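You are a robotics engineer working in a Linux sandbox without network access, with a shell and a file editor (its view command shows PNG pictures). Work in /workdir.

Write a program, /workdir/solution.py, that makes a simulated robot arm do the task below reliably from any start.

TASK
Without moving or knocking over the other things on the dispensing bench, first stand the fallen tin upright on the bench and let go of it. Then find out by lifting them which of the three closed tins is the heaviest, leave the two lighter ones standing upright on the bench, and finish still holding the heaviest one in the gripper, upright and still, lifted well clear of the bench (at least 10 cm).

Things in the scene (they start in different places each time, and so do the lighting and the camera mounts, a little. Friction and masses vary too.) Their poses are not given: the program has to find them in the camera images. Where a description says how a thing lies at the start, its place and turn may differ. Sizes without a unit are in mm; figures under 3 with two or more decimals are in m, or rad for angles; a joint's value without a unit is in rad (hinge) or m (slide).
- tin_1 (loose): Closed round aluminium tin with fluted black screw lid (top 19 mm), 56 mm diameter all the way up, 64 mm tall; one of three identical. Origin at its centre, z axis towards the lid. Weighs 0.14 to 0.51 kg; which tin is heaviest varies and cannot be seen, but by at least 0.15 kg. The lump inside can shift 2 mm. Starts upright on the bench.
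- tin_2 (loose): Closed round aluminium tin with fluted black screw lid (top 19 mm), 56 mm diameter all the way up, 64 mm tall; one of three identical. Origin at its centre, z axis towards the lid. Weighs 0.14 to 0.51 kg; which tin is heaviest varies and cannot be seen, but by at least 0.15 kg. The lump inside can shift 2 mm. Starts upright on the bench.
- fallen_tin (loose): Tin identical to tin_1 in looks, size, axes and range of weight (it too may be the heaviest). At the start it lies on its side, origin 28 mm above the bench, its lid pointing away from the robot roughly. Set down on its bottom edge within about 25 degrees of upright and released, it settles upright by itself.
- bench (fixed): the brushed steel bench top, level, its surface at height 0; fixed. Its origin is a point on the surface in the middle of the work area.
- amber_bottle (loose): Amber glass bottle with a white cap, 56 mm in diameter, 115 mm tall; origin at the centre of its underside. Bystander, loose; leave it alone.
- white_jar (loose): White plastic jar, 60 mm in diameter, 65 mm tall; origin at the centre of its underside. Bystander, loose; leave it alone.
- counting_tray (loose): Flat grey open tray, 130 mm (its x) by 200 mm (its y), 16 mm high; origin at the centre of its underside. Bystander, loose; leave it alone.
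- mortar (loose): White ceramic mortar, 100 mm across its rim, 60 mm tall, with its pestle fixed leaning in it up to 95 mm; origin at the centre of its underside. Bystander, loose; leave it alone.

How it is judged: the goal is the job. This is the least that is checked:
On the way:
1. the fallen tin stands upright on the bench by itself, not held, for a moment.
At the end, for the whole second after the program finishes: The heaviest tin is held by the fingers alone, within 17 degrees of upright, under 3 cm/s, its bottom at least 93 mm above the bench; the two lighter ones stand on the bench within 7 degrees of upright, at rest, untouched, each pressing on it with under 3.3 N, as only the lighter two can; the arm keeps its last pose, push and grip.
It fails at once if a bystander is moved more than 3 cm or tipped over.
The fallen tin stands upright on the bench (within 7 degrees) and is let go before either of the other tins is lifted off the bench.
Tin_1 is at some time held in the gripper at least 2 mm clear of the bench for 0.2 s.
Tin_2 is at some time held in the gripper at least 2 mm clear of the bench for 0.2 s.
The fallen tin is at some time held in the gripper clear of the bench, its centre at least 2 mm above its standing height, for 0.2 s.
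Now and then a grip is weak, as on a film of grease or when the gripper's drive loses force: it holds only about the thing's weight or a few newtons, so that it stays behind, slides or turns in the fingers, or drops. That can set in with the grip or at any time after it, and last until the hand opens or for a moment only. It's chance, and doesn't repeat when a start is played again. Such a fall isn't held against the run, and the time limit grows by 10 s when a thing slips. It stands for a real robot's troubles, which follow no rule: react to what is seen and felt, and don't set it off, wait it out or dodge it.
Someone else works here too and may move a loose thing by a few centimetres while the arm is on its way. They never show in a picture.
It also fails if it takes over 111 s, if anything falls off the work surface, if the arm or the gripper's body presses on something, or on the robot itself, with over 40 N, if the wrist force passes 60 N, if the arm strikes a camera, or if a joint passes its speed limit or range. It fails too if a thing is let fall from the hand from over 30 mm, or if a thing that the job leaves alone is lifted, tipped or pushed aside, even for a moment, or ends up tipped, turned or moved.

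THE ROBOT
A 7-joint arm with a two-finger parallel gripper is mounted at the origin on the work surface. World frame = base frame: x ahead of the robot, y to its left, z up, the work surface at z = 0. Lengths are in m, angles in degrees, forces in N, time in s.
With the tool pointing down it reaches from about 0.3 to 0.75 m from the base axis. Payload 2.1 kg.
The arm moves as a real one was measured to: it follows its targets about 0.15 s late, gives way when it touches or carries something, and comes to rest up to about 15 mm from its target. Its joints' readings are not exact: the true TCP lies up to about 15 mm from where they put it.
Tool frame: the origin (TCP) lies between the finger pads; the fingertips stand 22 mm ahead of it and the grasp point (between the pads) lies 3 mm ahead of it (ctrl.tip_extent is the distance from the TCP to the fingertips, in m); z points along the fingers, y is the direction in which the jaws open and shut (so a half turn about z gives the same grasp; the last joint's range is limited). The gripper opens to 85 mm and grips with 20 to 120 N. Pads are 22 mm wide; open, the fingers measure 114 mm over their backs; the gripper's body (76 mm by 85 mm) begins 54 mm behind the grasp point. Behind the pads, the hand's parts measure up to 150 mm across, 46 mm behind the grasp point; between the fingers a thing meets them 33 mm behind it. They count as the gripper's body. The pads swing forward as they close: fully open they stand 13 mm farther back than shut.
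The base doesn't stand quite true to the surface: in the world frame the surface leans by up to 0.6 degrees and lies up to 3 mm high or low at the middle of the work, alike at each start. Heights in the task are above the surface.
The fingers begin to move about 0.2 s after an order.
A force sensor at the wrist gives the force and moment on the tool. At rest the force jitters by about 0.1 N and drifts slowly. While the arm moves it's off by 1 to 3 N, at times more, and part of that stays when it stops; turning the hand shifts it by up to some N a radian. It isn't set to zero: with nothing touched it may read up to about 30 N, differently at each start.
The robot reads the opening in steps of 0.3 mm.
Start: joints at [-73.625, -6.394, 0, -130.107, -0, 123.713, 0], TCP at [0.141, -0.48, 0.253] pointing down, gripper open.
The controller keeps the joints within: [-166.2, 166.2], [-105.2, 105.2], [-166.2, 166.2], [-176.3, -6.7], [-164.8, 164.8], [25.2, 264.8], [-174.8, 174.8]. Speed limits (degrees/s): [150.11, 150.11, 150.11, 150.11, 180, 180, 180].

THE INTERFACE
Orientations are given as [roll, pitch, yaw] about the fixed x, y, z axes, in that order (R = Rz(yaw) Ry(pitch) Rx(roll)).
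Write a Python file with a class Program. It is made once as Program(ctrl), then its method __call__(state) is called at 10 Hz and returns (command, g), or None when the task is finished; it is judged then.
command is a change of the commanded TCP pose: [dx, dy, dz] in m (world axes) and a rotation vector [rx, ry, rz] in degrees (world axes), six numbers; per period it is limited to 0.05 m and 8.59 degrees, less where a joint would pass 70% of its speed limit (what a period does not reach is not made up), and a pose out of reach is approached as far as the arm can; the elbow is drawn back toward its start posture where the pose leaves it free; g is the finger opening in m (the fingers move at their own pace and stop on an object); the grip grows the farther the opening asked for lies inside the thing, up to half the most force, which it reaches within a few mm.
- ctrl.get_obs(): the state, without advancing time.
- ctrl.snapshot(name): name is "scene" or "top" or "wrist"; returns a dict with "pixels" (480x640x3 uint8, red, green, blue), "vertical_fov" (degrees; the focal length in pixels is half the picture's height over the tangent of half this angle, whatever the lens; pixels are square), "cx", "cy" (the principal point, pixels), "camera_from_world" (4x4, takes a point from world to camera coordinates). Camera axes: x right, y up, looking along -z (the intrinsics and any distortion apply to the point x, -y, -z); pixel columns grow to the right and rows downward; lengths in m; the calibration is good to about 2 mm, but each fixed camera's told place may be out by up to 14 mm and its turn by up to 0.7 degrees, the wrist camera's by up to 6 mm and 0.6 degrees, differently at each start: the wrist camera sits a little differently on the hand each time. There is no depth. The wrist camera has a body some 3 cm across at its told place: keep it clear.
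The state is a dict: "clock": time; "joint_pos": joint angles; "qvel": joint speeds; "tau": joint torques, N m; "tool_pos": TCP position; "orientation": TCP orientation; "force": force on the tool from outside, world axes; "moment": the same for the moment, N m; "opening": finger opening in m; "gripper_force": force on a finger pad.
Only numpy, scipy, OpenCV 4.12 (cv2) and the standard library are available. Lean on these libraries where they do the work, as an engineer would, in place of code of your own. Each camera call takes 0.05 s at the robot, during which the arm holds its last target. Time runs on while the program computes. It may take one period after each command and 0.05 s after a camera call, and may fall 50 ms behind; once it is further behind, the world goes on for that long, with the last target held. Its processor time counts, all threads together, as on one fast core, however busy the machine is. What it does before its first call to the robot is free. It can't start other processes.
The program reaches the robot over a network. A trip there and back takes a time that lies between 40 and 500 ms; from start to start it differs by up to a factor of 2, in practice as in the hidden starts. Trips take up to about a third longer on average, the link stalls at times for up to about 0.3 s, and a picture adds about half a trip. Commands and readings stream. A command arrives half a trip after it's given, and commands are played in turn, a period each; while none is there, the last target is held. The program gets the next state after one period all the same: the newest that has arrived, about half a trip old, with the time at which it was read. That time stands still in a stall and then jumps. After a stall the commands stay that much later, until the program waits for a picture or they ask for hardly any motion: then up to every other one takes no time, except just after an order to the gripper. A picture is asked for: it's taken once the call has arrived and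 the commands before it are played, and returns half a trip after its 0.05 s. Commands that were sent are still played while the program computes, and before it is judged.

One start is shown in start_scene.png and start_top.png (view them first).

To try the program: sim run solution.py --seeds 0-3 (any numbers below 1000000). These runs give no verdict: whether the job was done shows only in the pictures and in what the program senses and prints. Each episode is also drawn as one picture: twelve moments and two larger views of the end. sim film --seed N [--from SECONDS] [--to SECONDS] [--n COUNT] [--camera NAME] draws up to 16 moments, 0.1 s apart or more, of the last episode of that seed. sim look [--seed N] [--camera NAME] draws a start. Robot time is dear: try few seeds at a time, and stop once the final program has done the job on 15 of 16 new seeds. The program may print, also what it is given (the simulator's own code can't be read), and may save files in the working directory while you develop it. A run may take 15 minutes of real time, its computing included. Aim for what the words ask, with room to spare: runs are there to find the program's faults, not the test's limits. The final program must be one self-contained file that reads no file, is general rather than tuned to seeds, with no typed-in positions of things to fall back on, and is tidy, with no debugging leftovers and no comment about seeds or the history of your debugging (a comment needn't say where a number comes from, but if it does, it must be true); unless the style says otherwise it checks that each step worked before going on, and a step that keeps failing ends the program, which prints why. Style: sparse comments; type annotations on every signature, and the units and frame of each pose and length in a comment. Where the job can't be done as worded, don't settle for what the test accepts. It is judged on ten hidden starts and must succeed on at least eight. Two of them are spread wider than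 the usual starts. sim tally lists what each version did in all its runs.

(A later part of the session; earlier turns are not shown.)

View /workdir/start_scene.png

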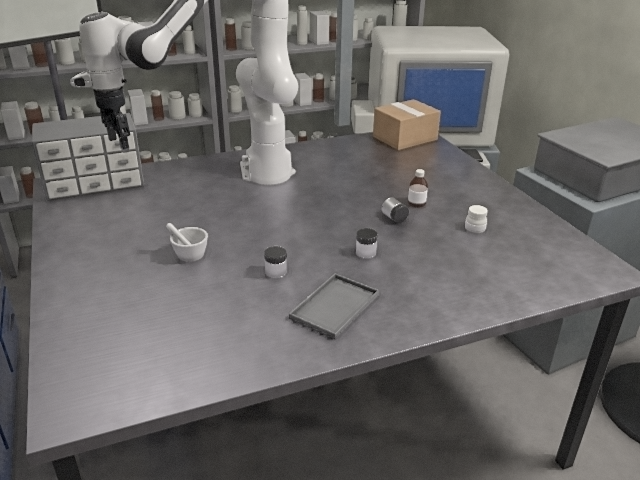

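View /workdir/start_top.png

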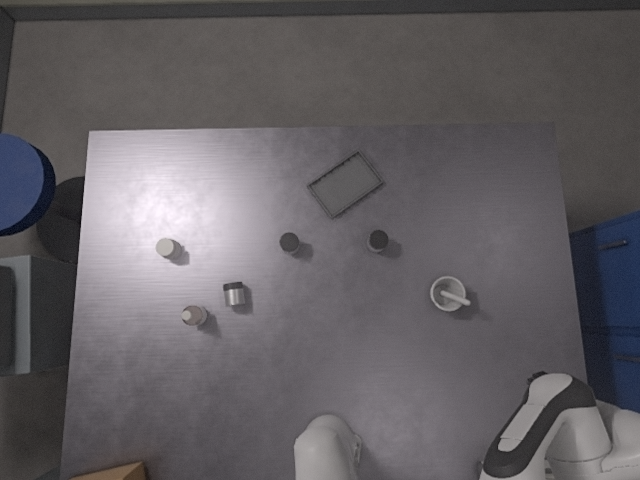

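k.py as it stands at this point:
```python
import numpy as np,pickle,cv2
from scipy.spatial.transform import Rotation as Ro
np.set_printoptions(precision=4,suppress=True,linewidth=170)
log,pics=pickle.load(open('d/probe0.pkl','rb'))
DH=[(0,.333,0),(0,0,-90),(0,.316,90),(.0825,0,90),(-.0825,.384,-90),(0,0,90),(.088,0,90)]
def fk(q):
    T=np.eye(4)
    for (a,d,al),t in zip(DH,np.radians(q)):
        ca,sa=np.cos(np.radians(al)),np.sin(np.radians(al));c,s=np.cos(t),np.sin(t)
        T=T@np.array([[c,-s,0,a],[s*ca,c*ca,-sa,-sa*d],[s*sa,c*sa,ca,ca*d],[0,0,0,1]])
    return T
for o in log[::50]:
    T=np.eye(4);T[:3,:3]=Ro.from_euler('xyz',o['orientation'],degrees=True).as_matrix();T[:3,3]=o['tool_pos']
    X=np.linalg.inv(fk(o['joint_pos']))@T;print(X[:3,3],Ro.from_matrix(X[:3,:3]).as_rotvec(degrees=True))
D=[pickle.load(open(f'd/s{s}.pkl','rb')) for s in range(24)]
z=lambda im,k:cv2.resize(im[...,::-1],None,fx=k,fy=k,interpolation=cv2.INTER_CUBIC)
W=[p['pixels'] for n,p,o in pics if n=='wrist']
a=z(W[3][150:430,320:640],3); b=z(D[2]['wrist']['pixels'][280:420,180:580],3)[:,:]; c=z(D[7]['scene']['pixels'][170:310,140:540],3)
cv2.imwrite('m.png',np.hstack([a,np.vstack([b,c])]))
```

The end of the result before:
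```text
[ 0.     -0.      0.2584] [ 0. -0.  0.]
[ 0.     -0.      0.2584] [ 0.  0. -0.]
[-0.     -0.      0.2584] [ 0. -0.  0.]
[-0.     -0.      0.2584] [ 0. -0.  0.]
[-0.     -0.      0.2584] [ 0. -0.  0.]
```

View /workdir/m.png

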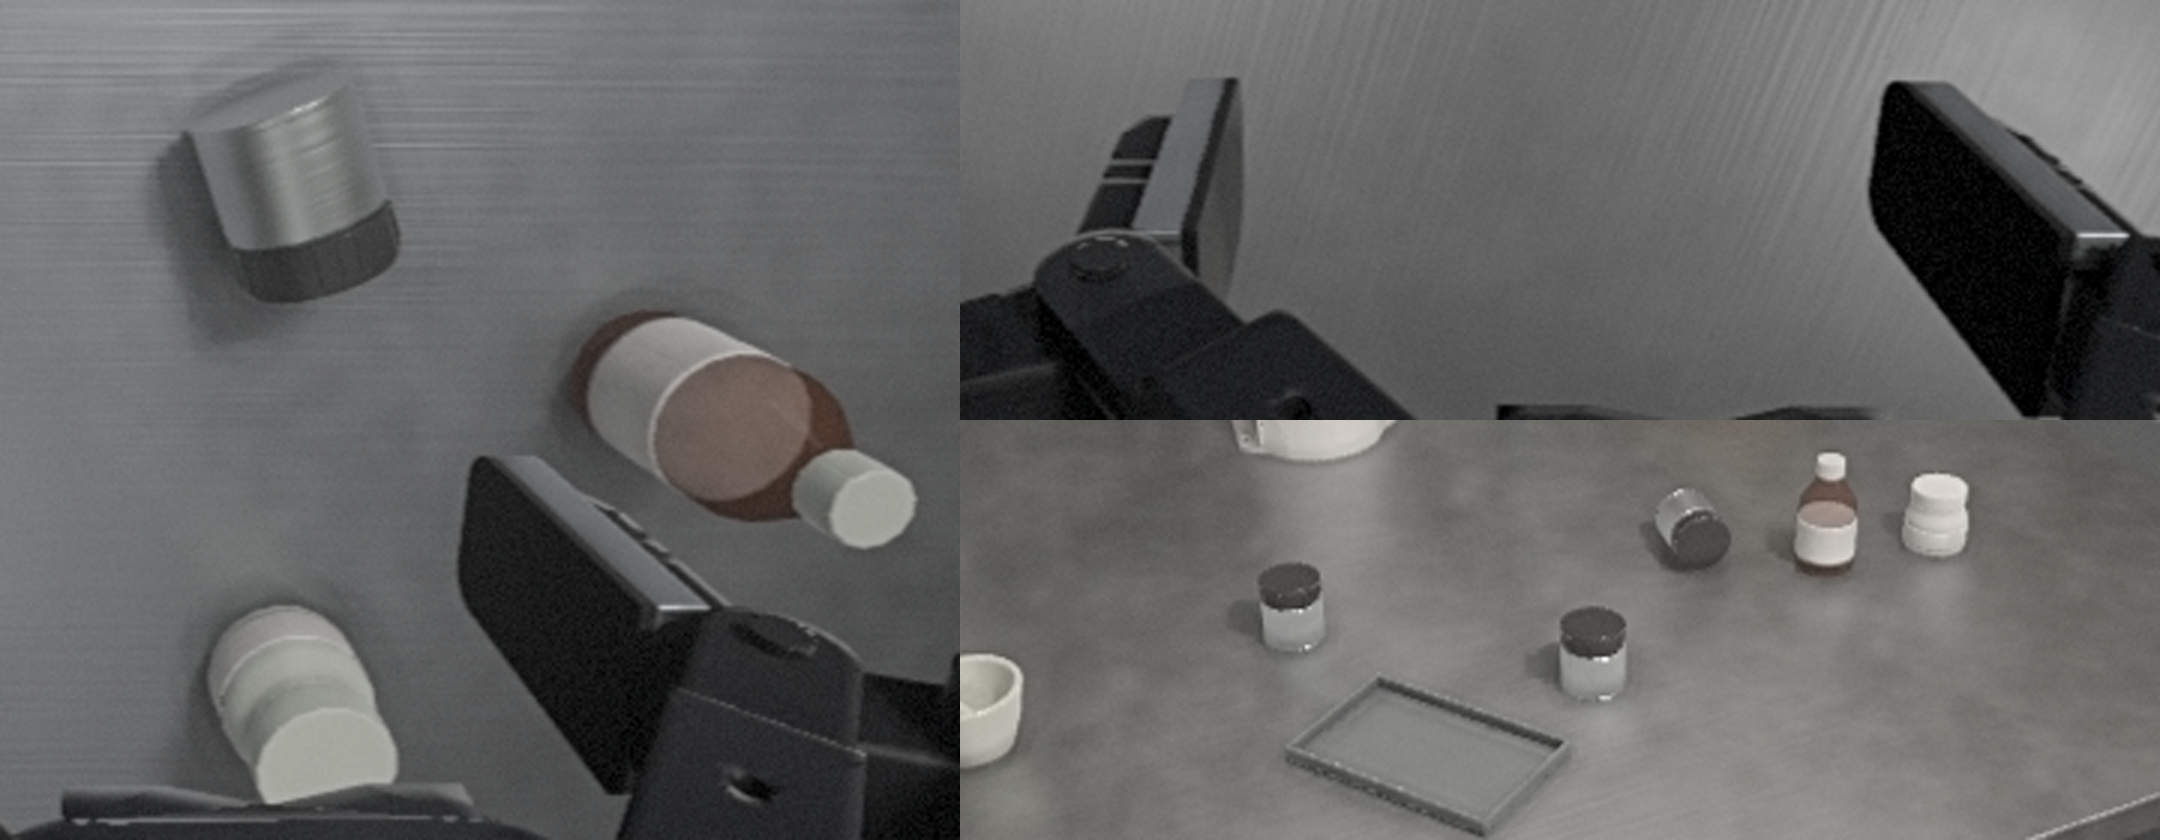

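```bash
cd /workdir; cat > p1_vision.py <<'E'
"""Stand the fallen tin up, weigh the three tins and finish holding the heaviest.

Lengths are in m, angles in rad, forces in N, times in s. A pose is a 4x4 matrix, in the world
frame unless its comment says otherwise. Tool frame: z along the fingers, y across the jaws.
"""
from collections.abc import Generator, Sequence
from dataclasses import dataclass, field
from typing import Any

import cv2
import numpy as np
from scipy.optimize import least_squares, linear_sum_assignment
from scipy.spatial.transform import Rotation

Array = np.ndarray
Steps = Generator[tuple[Array, float], None, Any]

X, Y, Z = np.eye(3)
PERIOD = 0.1  # s
TIN_RADIUS, TIN_HALF, LID_DEPTH = 0.028, 0.032, 0.019  # m
OPEN, SQUEEZE = 0.085, 0.036  # m, finger openings


def pose(rotation: Array, position: Sequence[float] | Array) -> Array:
    matrix = np.eye(4)
    matrix[:3, :3], matrix[:3, 3] = rotation, position
    return matrix


def turn(vector: Array) -> Array:
    return Rotation.from_rotvec(vector).as_matrix()


def shifted(frame: Array, offset: Array) -> Array:
    return pose(frame[:3, :3], frame[:3, 3] + offset)


def transform(frame: Array, points: Array) -> Array:
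    return points @ frame[:3, :3].T + frame[:3, 3]


def difference(start: Array, end: Array) -> Array:
    """Translation (m) and rotation vector (rad) from start to end, in world axes."""
    return np.r_[end[:3, 3] - start[:3, 3], Rotation.from_matrix(end[:3, :3] @ start[:3, :3].T).as_rotvec()]


def moved(frame: Array, change: Array) -> Array:
    return pose(turn(change[3:]) @ frame[:3, :3], frame[:3, 3] + change[:3])


def lying(heading: float) -> Array:
    """Rotation of a tin on its side whose lid points along the heading (rad from world x)."""
    return turn(Z * heading) @ turn(Y * np.pi / 2)


def heading_of(vector: Array) -> float:
    return float(np.arctan2(vector[1], vector[0]))


# ---- Edge models. A row: point (m, thing's frame), tangent, the two faces' normals, kind. ----

RIM, DARK_RIM, SIDE, DARK_SIDE, SEAM = range(5)


def edges(points: Array, tangents: Array, first: Array, second: Array, kind: int) -> Array:
    return np.c_[np.hstack(np.broadcast_arrays(points, tangents, first, second)), np.full(len(points), kind)]


def spokes(count: int, phase: float = 0.0) -> Array:
    angles = (np.arange(count) + phase) * 2 * np.pi / count
    return np.c_[np.cos(angles), np.sin(angles), np.zeros(count)]


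def ring(radius: float, height: float, cap: Array, kind: int, count: int = 36) -> Array:
    out = spokes(count)
    return edges(radius * out + height * Z, np.cross(Z, out), out, cap, kind)


def wall(radius: float, heights: Array, kind: int) -> Array:
    out = spokes(36)
    return np.vstack([edges(radius * out + h * Z, Z, spokes(36, -0.5), spokes(36, 0.5), kind) for h in heights])


def line(start: Array, end: Array, out: Array, count: int, kind: int = RIM) -> Array:
    return edges(np.linspace(start, end, count), (end - start) / np.linalg.norm(end - start), out, Z, kind)


def tray_edges() -> Array:
    corners = np.array([[1, 1, 0], [-1, 1, 0], [-1, -1, 0], [1, -1, 0]]) * [0.064, 0.099, 0] + 0.016 * Z
    return np.vstack([line(a, b, Z, 10) for a, b in zip(corners, np.roll(corners, 1, axis=0))])


def pad_edges() -> Array:
    """Outline of the open pads as the wrist camera sees it, in the tool frame."""
    rows = []
    for side in (-1, 1):
        tip = np.array([0, side * OPEN / 2, 0.009])
        rows += [line(tip - 0.007 * X, tip + 0.007 * X, -side * Y, 8),
                 line(tip + 0.011 * X - 0.005 * Z, tip + 0.011 * X - 0.022 * Z, X, 6),
                 line(tip - 0.011 * X + side * 0.002 * Y, tip - 0.011 * X + side * 0.005 * Y, -X, 5)]
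    rows = np.vstack(rows)
    rows[:, 9:12], rows[:, 12] = 0, DARK_RIM
    return rows


PESTLE_FOOT, PESTLE_TIP = np.array([0.0, 0, 0.026]), np.array([0.06, 0, 0.085])  # m, mortar's frame


def pestle_edges() -> Array:
    return np.vstack([line(PESTLE_FOOT + side * 0.011 * Y, PESTLE_TIP + side * 0.008 * Y, Z, 10) for side in (-1, 1)])


MODELS = {
    "tin": np.vstack([ring(TIN_RADIUS, TIN_HALF, Z, DARK_RIM), ring(TIN_RADIUS, TIN_HALF - LID_DEPTH, -Z, SEAM),
                      ring(TIN_RADIUS, -TIN_HALF, -Z, RIM, 18), wall(TIN_RADIUS, np.linspace(0.016, 0.029, 4), DARK_SIDE),
                      wall(TIN_RADIUS, np.linspace(-0.028, 0.009, 7), SIDE)]),
    "jar": np.vstack([ring(0.0255, 0.065, Z, RIM), ring(0.03, 0.004, -Z, RIM, 24),
                      wall(0.03, np.linspace(0.008, 0.034, 3), SIDE)]),
    "bottle": np.vstack([ring(0.0125, 0.115, Z, RIM, 16), ring(0.028, 0.052, Z, RIM, 24),
                         ring(0.028, 0.006, -Z, RIM, 24), wall(0.028, np.linspace(0.01, 0.065, 5), SIDE)]),
    "mortar": np.vstack([ring(0.05, 0.06, Z, RIM), ring(0.043, 0.06, Z, RIM, 24)]),
    "tray": tray_edges(),
    "pestle": pestle_edges(),
}


class View:
    """A picture with its camera; finds edge models in it."""

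    def __init__(self, shot: dict, blur: float, mount: Array | None = None) -> None:
        """mount (m, camera axes) is added to the camera's told place."""
        self.colour = shot["pixels"]
        focal = self.colour.shape[0] / 2 / np.tan(np.radians(shot["vertical_fov"]) / 2)
        extrinsic = np.array(shot["camera_from_world"], float)
        if mount is not None:
            extrinsic[:3, 3] -= mount
        self.camera = np.linalg.inv(extrinsic)  # camera's pose
        self.eye = self.camera[:3, 3]
        self.matrix = np.array([[focal, 0, -shot["cx"]], [0, -focal, -shot["cy"]], [0, 0, -1]]) @ extrinsic[:3]
        self.grey = cv2.cvtColor(self.colour, cv2.COLOR_RGB2GRAY).astype(np.float32)
        self.hidden = np.zeros(self.grey.shape, np.uint8)
        cv2.rectangle(self.hidden, (0, 0), (self.grey.shape[1] - 1, self.grey.shape[0] - 1), 1, 3)
        self.sharp = self._gradient(0.8)
        soft = self._gradient(blur) * blur
        self.direction = soft / (np.linalg.norm(soft, axis=2, keepdims=True) + 0.025)

    def _gradient(self, blur: float) -> Array:
        smooth = cv2.GaussianBlur(np.log(self.grey + 20), (0, 0), blur)
        return np.dstack([cv2.Sobel(smooth, cv2.CV_32F, dx, 1 - dx, scale=1 / 8) for dx in (1, 0)])

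    def project(self, points: Array) -> Array:
        scaled = points @ self.matrix[:, :3].T + self.matrix[:, 3]
        return scaled[..., :2] / np.maximum(scaled[..., 2:], 1e-3)

    def hide(self, points: Array) -> None:
        """Ignore the part of the picture that the points' convex hull covers."""
        hull = cv2.convexHull(self.project(points).clip(-5000, 5000).astype(np.int32))
        cv2.fillConvexPoly(self.hidden, hull, 1)
        self.direction[self.hidden > 0] = 0

    def sample(self, image: Array, pixels: Array, mode: int = cv2.INTER_LINEAR) -> Array:
        return cv2.remap(image, pixels.astype(np.float32), None, mode, borderMode=cv2.BORDER_REPLICATE)

    def outline(self, model: Array, frame: Array) -> tuple[Array, Array, Array]:
        """Visible edge points (thing's frame), their picture normals, and which go dark to light."""
        sight = transform(np.linalg.inv(frame), self.eye) - model[:, :3]
        first, second = (np.sum(sight * model[:, i:i + 3], axis=1) > 0 for i in (6, 9))
        kind = model[:, 12]
        border = (first != second) | ~model[:, 9:12].any(axis=1)
        visible = np.select([kind == SEAM, kind == RIM], [first, first | second], border)
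        model, kind = model[visible], kind[visible]
        plane = np.cross(model[:, 3:6], sight[visible])
        light = model[:, 9:12] + model[:, 6:9] * (kind != SEAM)[:, None]
        plane *= np.sign(np.sum(plane * light, axis=1))[:, None]
        normals = (plane @ frame[:3, :3].T @ self.camera[:3, :2]) * [1, -1]
        normals /= np.linalg.norm(normals, axis=1, keepdims=True) + 1e-12
        return model[:, :3], normals, (kind != RIM) & (kind != SIDE)

    def scores(self, model: Array, frame: Array, offsets: Array) -> Array:
        """Agreement (up to 1) of the picture's edges with the model at each offset of the pose."""
        points, normals, signed = self.outline(model, frame)
        base = (transform(frame, points) @ self.matrix[:, :3].T + self.matrix[:, 3]).astype(np.float32)
        shift = (offsets @ self.matrix[:, :3].T).astype(np.float32)
        u, v, w = (shift[:, i, None] + base[:, i] for i in range(3))
        found = cv2.remap(self.direction, u / w, v / w, cv2.INTER_LINEAR)
        nx, ny = normals.T.astype(np.float32)
        along = found[..., 0] * nx + found[..., 1] * ny
        across = np.abs(found[..., 0] * ny - found[..., 1] * nx)
        return (np.where(signed, along, np.abs(along)) - 0.7 * across).mean(axis=1)

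    def search(self, model: Array, frames: Sequence[Array], reach: float, step: float) -> tuple[float, Array]:
        """Best score and pose, over level shifts of up to reach (m) from each pose."""
        offsets = level_grid(reach, step)
        table = np.array([self.scores(model, frame, offsets) for frame in frames])
        row, column = np.unravel_index(table.argmax(), table.shape)
        return float(table[row, column]), shifted(frames[row], offsets[column])

    def refine(self, model: Array, frame: Array, freedom: Array, spans: Sequence[int]) -> tuple[float, Array]:
        """Fit the pose to the edges; returns the share of unhidden edge points that fit, and the pose.

        freedom: expected error of the pose (m, rad, world axes). spans: search widths in pixels.
        """
        change, share = np.zeros(6), 0.0
        for span in spans:
            current = moved(frame, change * freedom)
            points, normals, signed = self.outline(model, current)
            pixels = self.project(transform(current, points))
            steps = np.arange(-span, span + 0.1, 0.5)
            probes = pixels[:, None] + steps[:, None] * normals[:, None]
            slope = np.sum(self.sample(self.sharp, probes) * normals[:, None], axis=2)
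            slope = np.where(signed[:, None], slope, np.abs(slope)) * np.exp(-0.5 * (steps / span) ** 2)
            free = ~self.sample(self.hidden, probes, cv2.INTER_NEAREST).any(axis=1)
            good = free & (slope.max(axis=1) > 0.012)
            if good.sum() < 10:
                return 0.0, frame
            targets = (pixels + steps[slope.argmax(axis=1), None] * normals)[good]
            weights = np.sqrt(np.minimum(slope.max(axis=1)[good] / 0.06, 1))

            def misfit(x: Array) -> Array:
                seen = self.project(transform(moved(frame, x * freedom), points[good]))
                return np.sum((seen - targets) * normals[good], axis=1)

            def residuals(x: Array) -> Array:
                return np.r_[misfit(x) * weights, x]

            change = least_squares(residuals, change, loss="cauchy", f_scale=0.5 + span / 5, max_nfev=6).x
            share = np.sum(np.abs(misfit(change)) < 1.6) / free.sum()
        return float(share), moved(frame, change * freedom)


def level_grid(reach: float, step: float) -> Array:
    ticks = np.arange(-round(reach / step), round(reach / step) + 1) * step
    return np.stack(np.meshgrid(ticks, ticks, [0.0]), axis=-1).reshape(-1, 3)


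# ---- Things on the bench ----

@dataclass(eq=False)
class Thing:
    kind: str
    frame: Array  # pose; a tin's origin is its centre, the others' the centre of their underside
    weights: list[float] = field(default_factory=list)  # N

    @property
    def position(self) -> Array:
        return self.frame[:3, 3]

    @property
    def upright(self) -> bool:
        return bool(self.frame[2, 2] > 0.9)


def tone(view: View, points: Array) -> Array:
    """Median colour at the points."""
    return np.median(view.sample(view.colour, view.project(points)[None])[0], axis=0)


def looks_right(view: View, kind: str, frame: Array) -> bool:
    if kind == "tin":
        lid = 0.015 * spokes(8) + TIN_HALF * Z if frame[2, 2] > 0.7 else -0.028 * X + np.outer(np.linspace(-0.014, 0.014, 7), Y) + 0.022 * Z
        return bool(tone(view, transform(frame, lid)).mean() < 100)
    if kind == "jar":
        return bool(tone(view, transform(frame, 0.015 * spokes(8) + 0.065 * Z)).mean() > 95)
    if kind == "bottle":
        red, green, _ = tone(view, transform(frame, 0.018 * spokes(12) + 0.06 * Z))
        return bool(red > 1.1 * green)
    return True


def survey(view: View) -> list[Thing]:
    """Find the tins and the bystanders in a picture from the top camera."""
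    tile = 0.08
    tiles = [np.array([x, y, 0]) for x in np.arange(0.22, 0.87, tile) for y in np.arange(-0.6, 0.61, tile)]
    busy = cv2.blur(np.linalg.norm(view.direction, axis=2), (17, 17))
    cells = level_grid(tile / 2, 0.004)
    standing = [np.eye(3)]
    forms = [("tin", standing, TIN_HALF), ("tin", [lying(a) for a in np.radians(np.arange(0, 360, 20))], TIN_RADIUS),
             ("jar", standing, 0.0), ("bottle", standing, 0.0), ("mortar", standing, 0.0)]
    found = []
    turns = [turn(Z * a) for a in np.radians(np.arange(0, 180, 7.5))]
    _, tray = view.search(MODELS["tray"], [pose(r, [0.62, 0, 0]) for r in turns], 0.3, 0.007)
    score, tray = view.search(MODELS["tray"], [moved(tray, np.r_[0, 0, 0, 0, 0, a]) for a in np.radians(np.arange(-6, 7, 2))], 0.008, 0.002)
    things = [Thing("tray", tray)]
    view.hide(transform(tray, MODELS["tray"][:, :3] * [1.05, 1.03, 1]))
    for centre in tiles:
        offsets = cells[view.sample(busy, view.project(centre + cells + 0.04 * Z)[None])[0] > 0.3]
        if not len(offsets):
            continue
        for kind, rotations, height in forms:
            frames = [pose(r, centre + height * Z) for r in rotations]
            table = np.array([view.scores(MODELS[kind], frame, offsets) for frame in frames])
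            row, column = np.unravel_index(table.argmax(), table.shape)
            if table[row, column] > 0.15:
                near = shifted(frames[row], offsets[column])
                swings = [0.0] if len(frames) == 1 else np.radians([-10, -5, 0, 5, 10])
                score, frame = view.search(MODELS[kind], [moved(near, np.r_[0, 0, 0, Z * a]) for a in swings], 0.0045, 0.0015)
                if looks_right(view, kind, frame):
                    found.append((score, Thing(kind, frame)))
    left = {"tin": 3, "jar": 1, "bottle": 1, "mortar": 1}
    view.found = found
    for score, thing in sorted(found, key=lambda entry: -entry[0]):
        apart = all(np.linalg.norm((thing.position - other.position)[:2]) > (0.07 if "mortar" in (thing.kind, other.kind) else 0.05)
                    for other in things)
        if left[thing.kind] and apart:
            left[thing.kind] -= 1
            thing.score = score
            things.append(thing)
    for thing in things:
        if thing.kind == "mortar":
            frames = [pose(turn(Z * a), thing.position) for a in np.radians(np.arange(0, 360, 5))]
            thing.pscore, thing.frame = view.search(MODELS["pestle"], frames, 0.002, 0.002)
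    return things
E
cat > tv.py <<'E'
from p1_vision import *
import pickle,time,sys
def draw(v,things,k):
    im=cv2.resize(v.colour[...,::-1],None,fx=k,fy=k,interpolation=cv2.INTER_CUBIC)
    for t in things:
        for m in [t.kind]+(['pestle'] if t.kind=='mortar' else []):
            p,n,s=v.outline(MODELS[m],t.frame)
            for q,ss in zip((v.project(transform(t.frame,p))+.5)*k-.5,s): cv2.circle(im,tuple(int(round(x)) for x in q),1,dict(tin=(0,255,0),jar=(255,0,0),bottle=(0,0,255)).get(m,(0,255,255)),-1)
    return im
if __name__=='__main__':
  ims=[]
  for s in range(24):
    d=pickle.load(open(f'd/s{s}.pkl','rb'));t0=time.process_time();v=View(d['top'],1.0);th=survey(v)
    rest=[(round(sc,2),t.kind) for sc,t in sorted(v.found,key=lambda e:-e[0]) if not any(np.linalg.norm((t.position-o.position)[:2])<(.012 if t.kind==o.kind and t.upright==o.upright else 0) for o in th)][:3]
    print(s,round(time.process_time()-t0,2),[(t.kind[:3]+('' if t.upright else 'L'),round(t.score,2)) for t in th[1:]],[round(t.pscore,2) for t in th if t.kind=='mortar'],rest)
    ims.append(draw(v,th,2)[280:680,240:1040])
  cv2.imwrite('m.png',np.vstack([np.hstack(ims[i:i+3]) for i in range(0,12,3)]))
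  cv2.imwrite('m2.png',np.vstack([np.hstack(ims[i:i+3]) for i in range(12,24,3)]))
E
python3 tv.py
```

View /workdir/m.png

```text
0 0.71 [('tin', 0.79), ('tin', 0.69), ('jar', 0.69), ('mor', 0.58), ('tinL', 0.48), ('bot', 0.4)] [0.55] [(0.44, 'tin'), (0.4, 'jar'), (0.38, 'jar')]
1 0.76 [('tin', 0.73), ('tin', 0.72), ('jar', 0.7), ('mor', 0.58), ('tinL', 0.52), ('bot', 0.45)] [0.55] [(0.48, 'tin'), (0.41, 'bottle'), (0.41, 'jar')]
2 0.74 [('tin', 0.74), ('tin', 0.73), ('tin', 0.65), ('mor', 0.61), ('jar', 0.47)] [0.47] [(0.57, 'bottle'), (0.57, 'bottle'), (0.51, 'tin')]
3 0.66 [('tin', 0.74), ('tin', 0.66), ('mor', 0.64), ('tinL', 0.61), ('jar', 0.56), ('bot', 0.46)] [0.52] [(0.49, 'jar'), (0.46, 'jar'), (0.46, 'jar')]
4 0.7 [('tin', 0.73), ('tin', 0.72), ('jar', 0.67), ('mor', 0.55), ('bot', 0.53), ('tinL', 0.45)] [0.66] [(0.44, 'jar'), (0.44, 'jar'), (0.44, 'jar')]
5 0.74 [('jar', 0.72), ('tin', 0.68), ('mor', 0.67), ('tin', 0.66), ('bot', 0.52), ('tinL', 0.43)] [0.48] [(0.5, 'jar'), (0.47, 'tin'), (0.44, 'tin')]
6 0.6 [('tin', 0.78), ('jar', 0.66), ('tin', 0.65), ('mor', 0.62), ('tinL', 0.46), ('bot', 0.46)] [0.23] [(0.45, 'tin'), (0.43, 'jar'), (0.42, 'jar')]
7 0.73 [('tin', 0.75), ('tin', 0.71), ('jar', 0.68), ('mor', 0.61), ('tinL', 0.6), ('bot', 0.42)] [0.59] [(0.56, 'jar'), (0.56, 'jar'), (0.5, 'tin')]
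8 0.61 [('tin', 0.85), ('tin', 0.75), ('jar', 0.67), ('mor', 0.6), ('bot', 0.52), ('tinL', 0.49)] [0.4] [(0.47, 'tin'), (0.47, 'tin'), (0.44, 'mortar')]
9 0.63 [('tin', 0.77), ('tin', 0.73), ('mor', 0.57), ('jar', 0.56), ('bot', 0.51), ('tinL', 0.46)] [0.56] [(0.46, 'jar'), (0.44, 'tin'), (0.43, 'jar')]
10 0.66 [('tin', 0.74), ('jar', 0.72), ('tin', 0.71), ('mor', 0.57), ('bot', 0.46), ('tinL', 0.45)] [0.5] [(0.4, 'tin'), (0.4, 'mortar'), (0.39, 'jar')]
11 0.8 [('tin', 0.81), ('tin', 0.78), ('jar', 0.7), ('tin', 0.57), ('mor', 0.46)] [0.62] [(0.56, 'tin'), (0.56, 'tin'), (0.52, 'bottle')]
12 0.7 [('tin', 0.74), ('tin', 0.7), ('mor', 0.62), ('jar', 0.51), ('tin', 0.5)] [0.29] [(0.5, 'tin'), (0.48, 'bottle'), (0.48, 'jar')]
13 0.73 [('tin', 0.77), ('tin', 0.73), ('jar', 0.57), ('mor', 0.55), ('tinL', 0.46)] [0.56] [(0.52, 'jar'), (0.46, 'tin'), (0.46, 'tin')]
14 0.67 [('tin', 0.77), ('tin', 0.75), ('jar', 0.65), ('mor', 0.52), ('bot', 0.49), ('tinL', 0.42)] [0.49] [(0.58, 'tin'), (0.5, 'jar'), (0.45, 'jar')]
15 0.65 [('tin', 0.76), ('tin', 0.76), ('mor', 0.61), ('jar', 0.6), ('tinL', 0.46), ('bot', 0.44)] [0.35] [(0.43, 'mortar'), (0.4, 'jar'), (0.4, 'jar')]
16 0.75 [('tin', 0.74), ('tin', 0.69), ('jar', 0.67), ('mor', 0.59), ('tinL', 0.49), ('bot', 0.41)] [0.35] [(0.5, 'mortar'), (0.43, 'jar'), (0.42, 'jar')]
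17 0.76 [('jar', 0.7), ('tin', 0.69), ('tin', 0.67), ('mor', 0.61), ('tinL', 0.49)] [0.59] [(0.48, 'jar'), (0.43, 'jar'), (0.42, 'jar')]
18 0.73 [('tin', 0.78), ('jar', 0.69), ('mor', 0.67), ('tin', 0.65), ('bot', 0.51), ('tinL', 0.48)] [0.51] [(0.45, 'tin'), (0.44, 'jar'), (0.42, 'jar')]
19 0.7 [('tin', 0.73), ('tin', 0.73), ('jar', 0.7), ('tinL', 0.56), ('mor', 0.53), ('bot', 0.43)] [0.45] [(0.51, 'jar'), (0.48, 'jar'), (0.47, 'mortar')]
20 0.62 [('tin', 0.84), ('tin', 0.81), ('jar', 0.72), ('mor', 0.61), ('bot', 0.52), ('tinL', 0.47)] [0.35] [(0.41, 'tin'), (0.4, 'tin'), (0.39, 'tin')]
21 0.56 [('tin', 0.75), ('tin', 0.69), ('mor', 0.67), ('jar', 0.5), ('tinL', 0.48), ('bot', 0.45)] [0.19] [(0.48, 'jar'), (0.48, 'tin'), (0.47, 'tin')]
22 0.7 [('tin', 0.77), ('tin', 0.77), ('mor', 0.58), ('tin', 0.52), ('jar', 0.51)] [0.61] [(0.48, 'bottle'), (0.48, 'bottle'), (0.47, 'jar')]
23 0.75 [('tin', 0.78), ('tin', 0.69), ('jar', 0.66), ('tin', 0.57), ('mor', 0.5)] [0.42] [(0.52, 'tin'), (0.52, 'tin'), (0.51, 'jar')]
```

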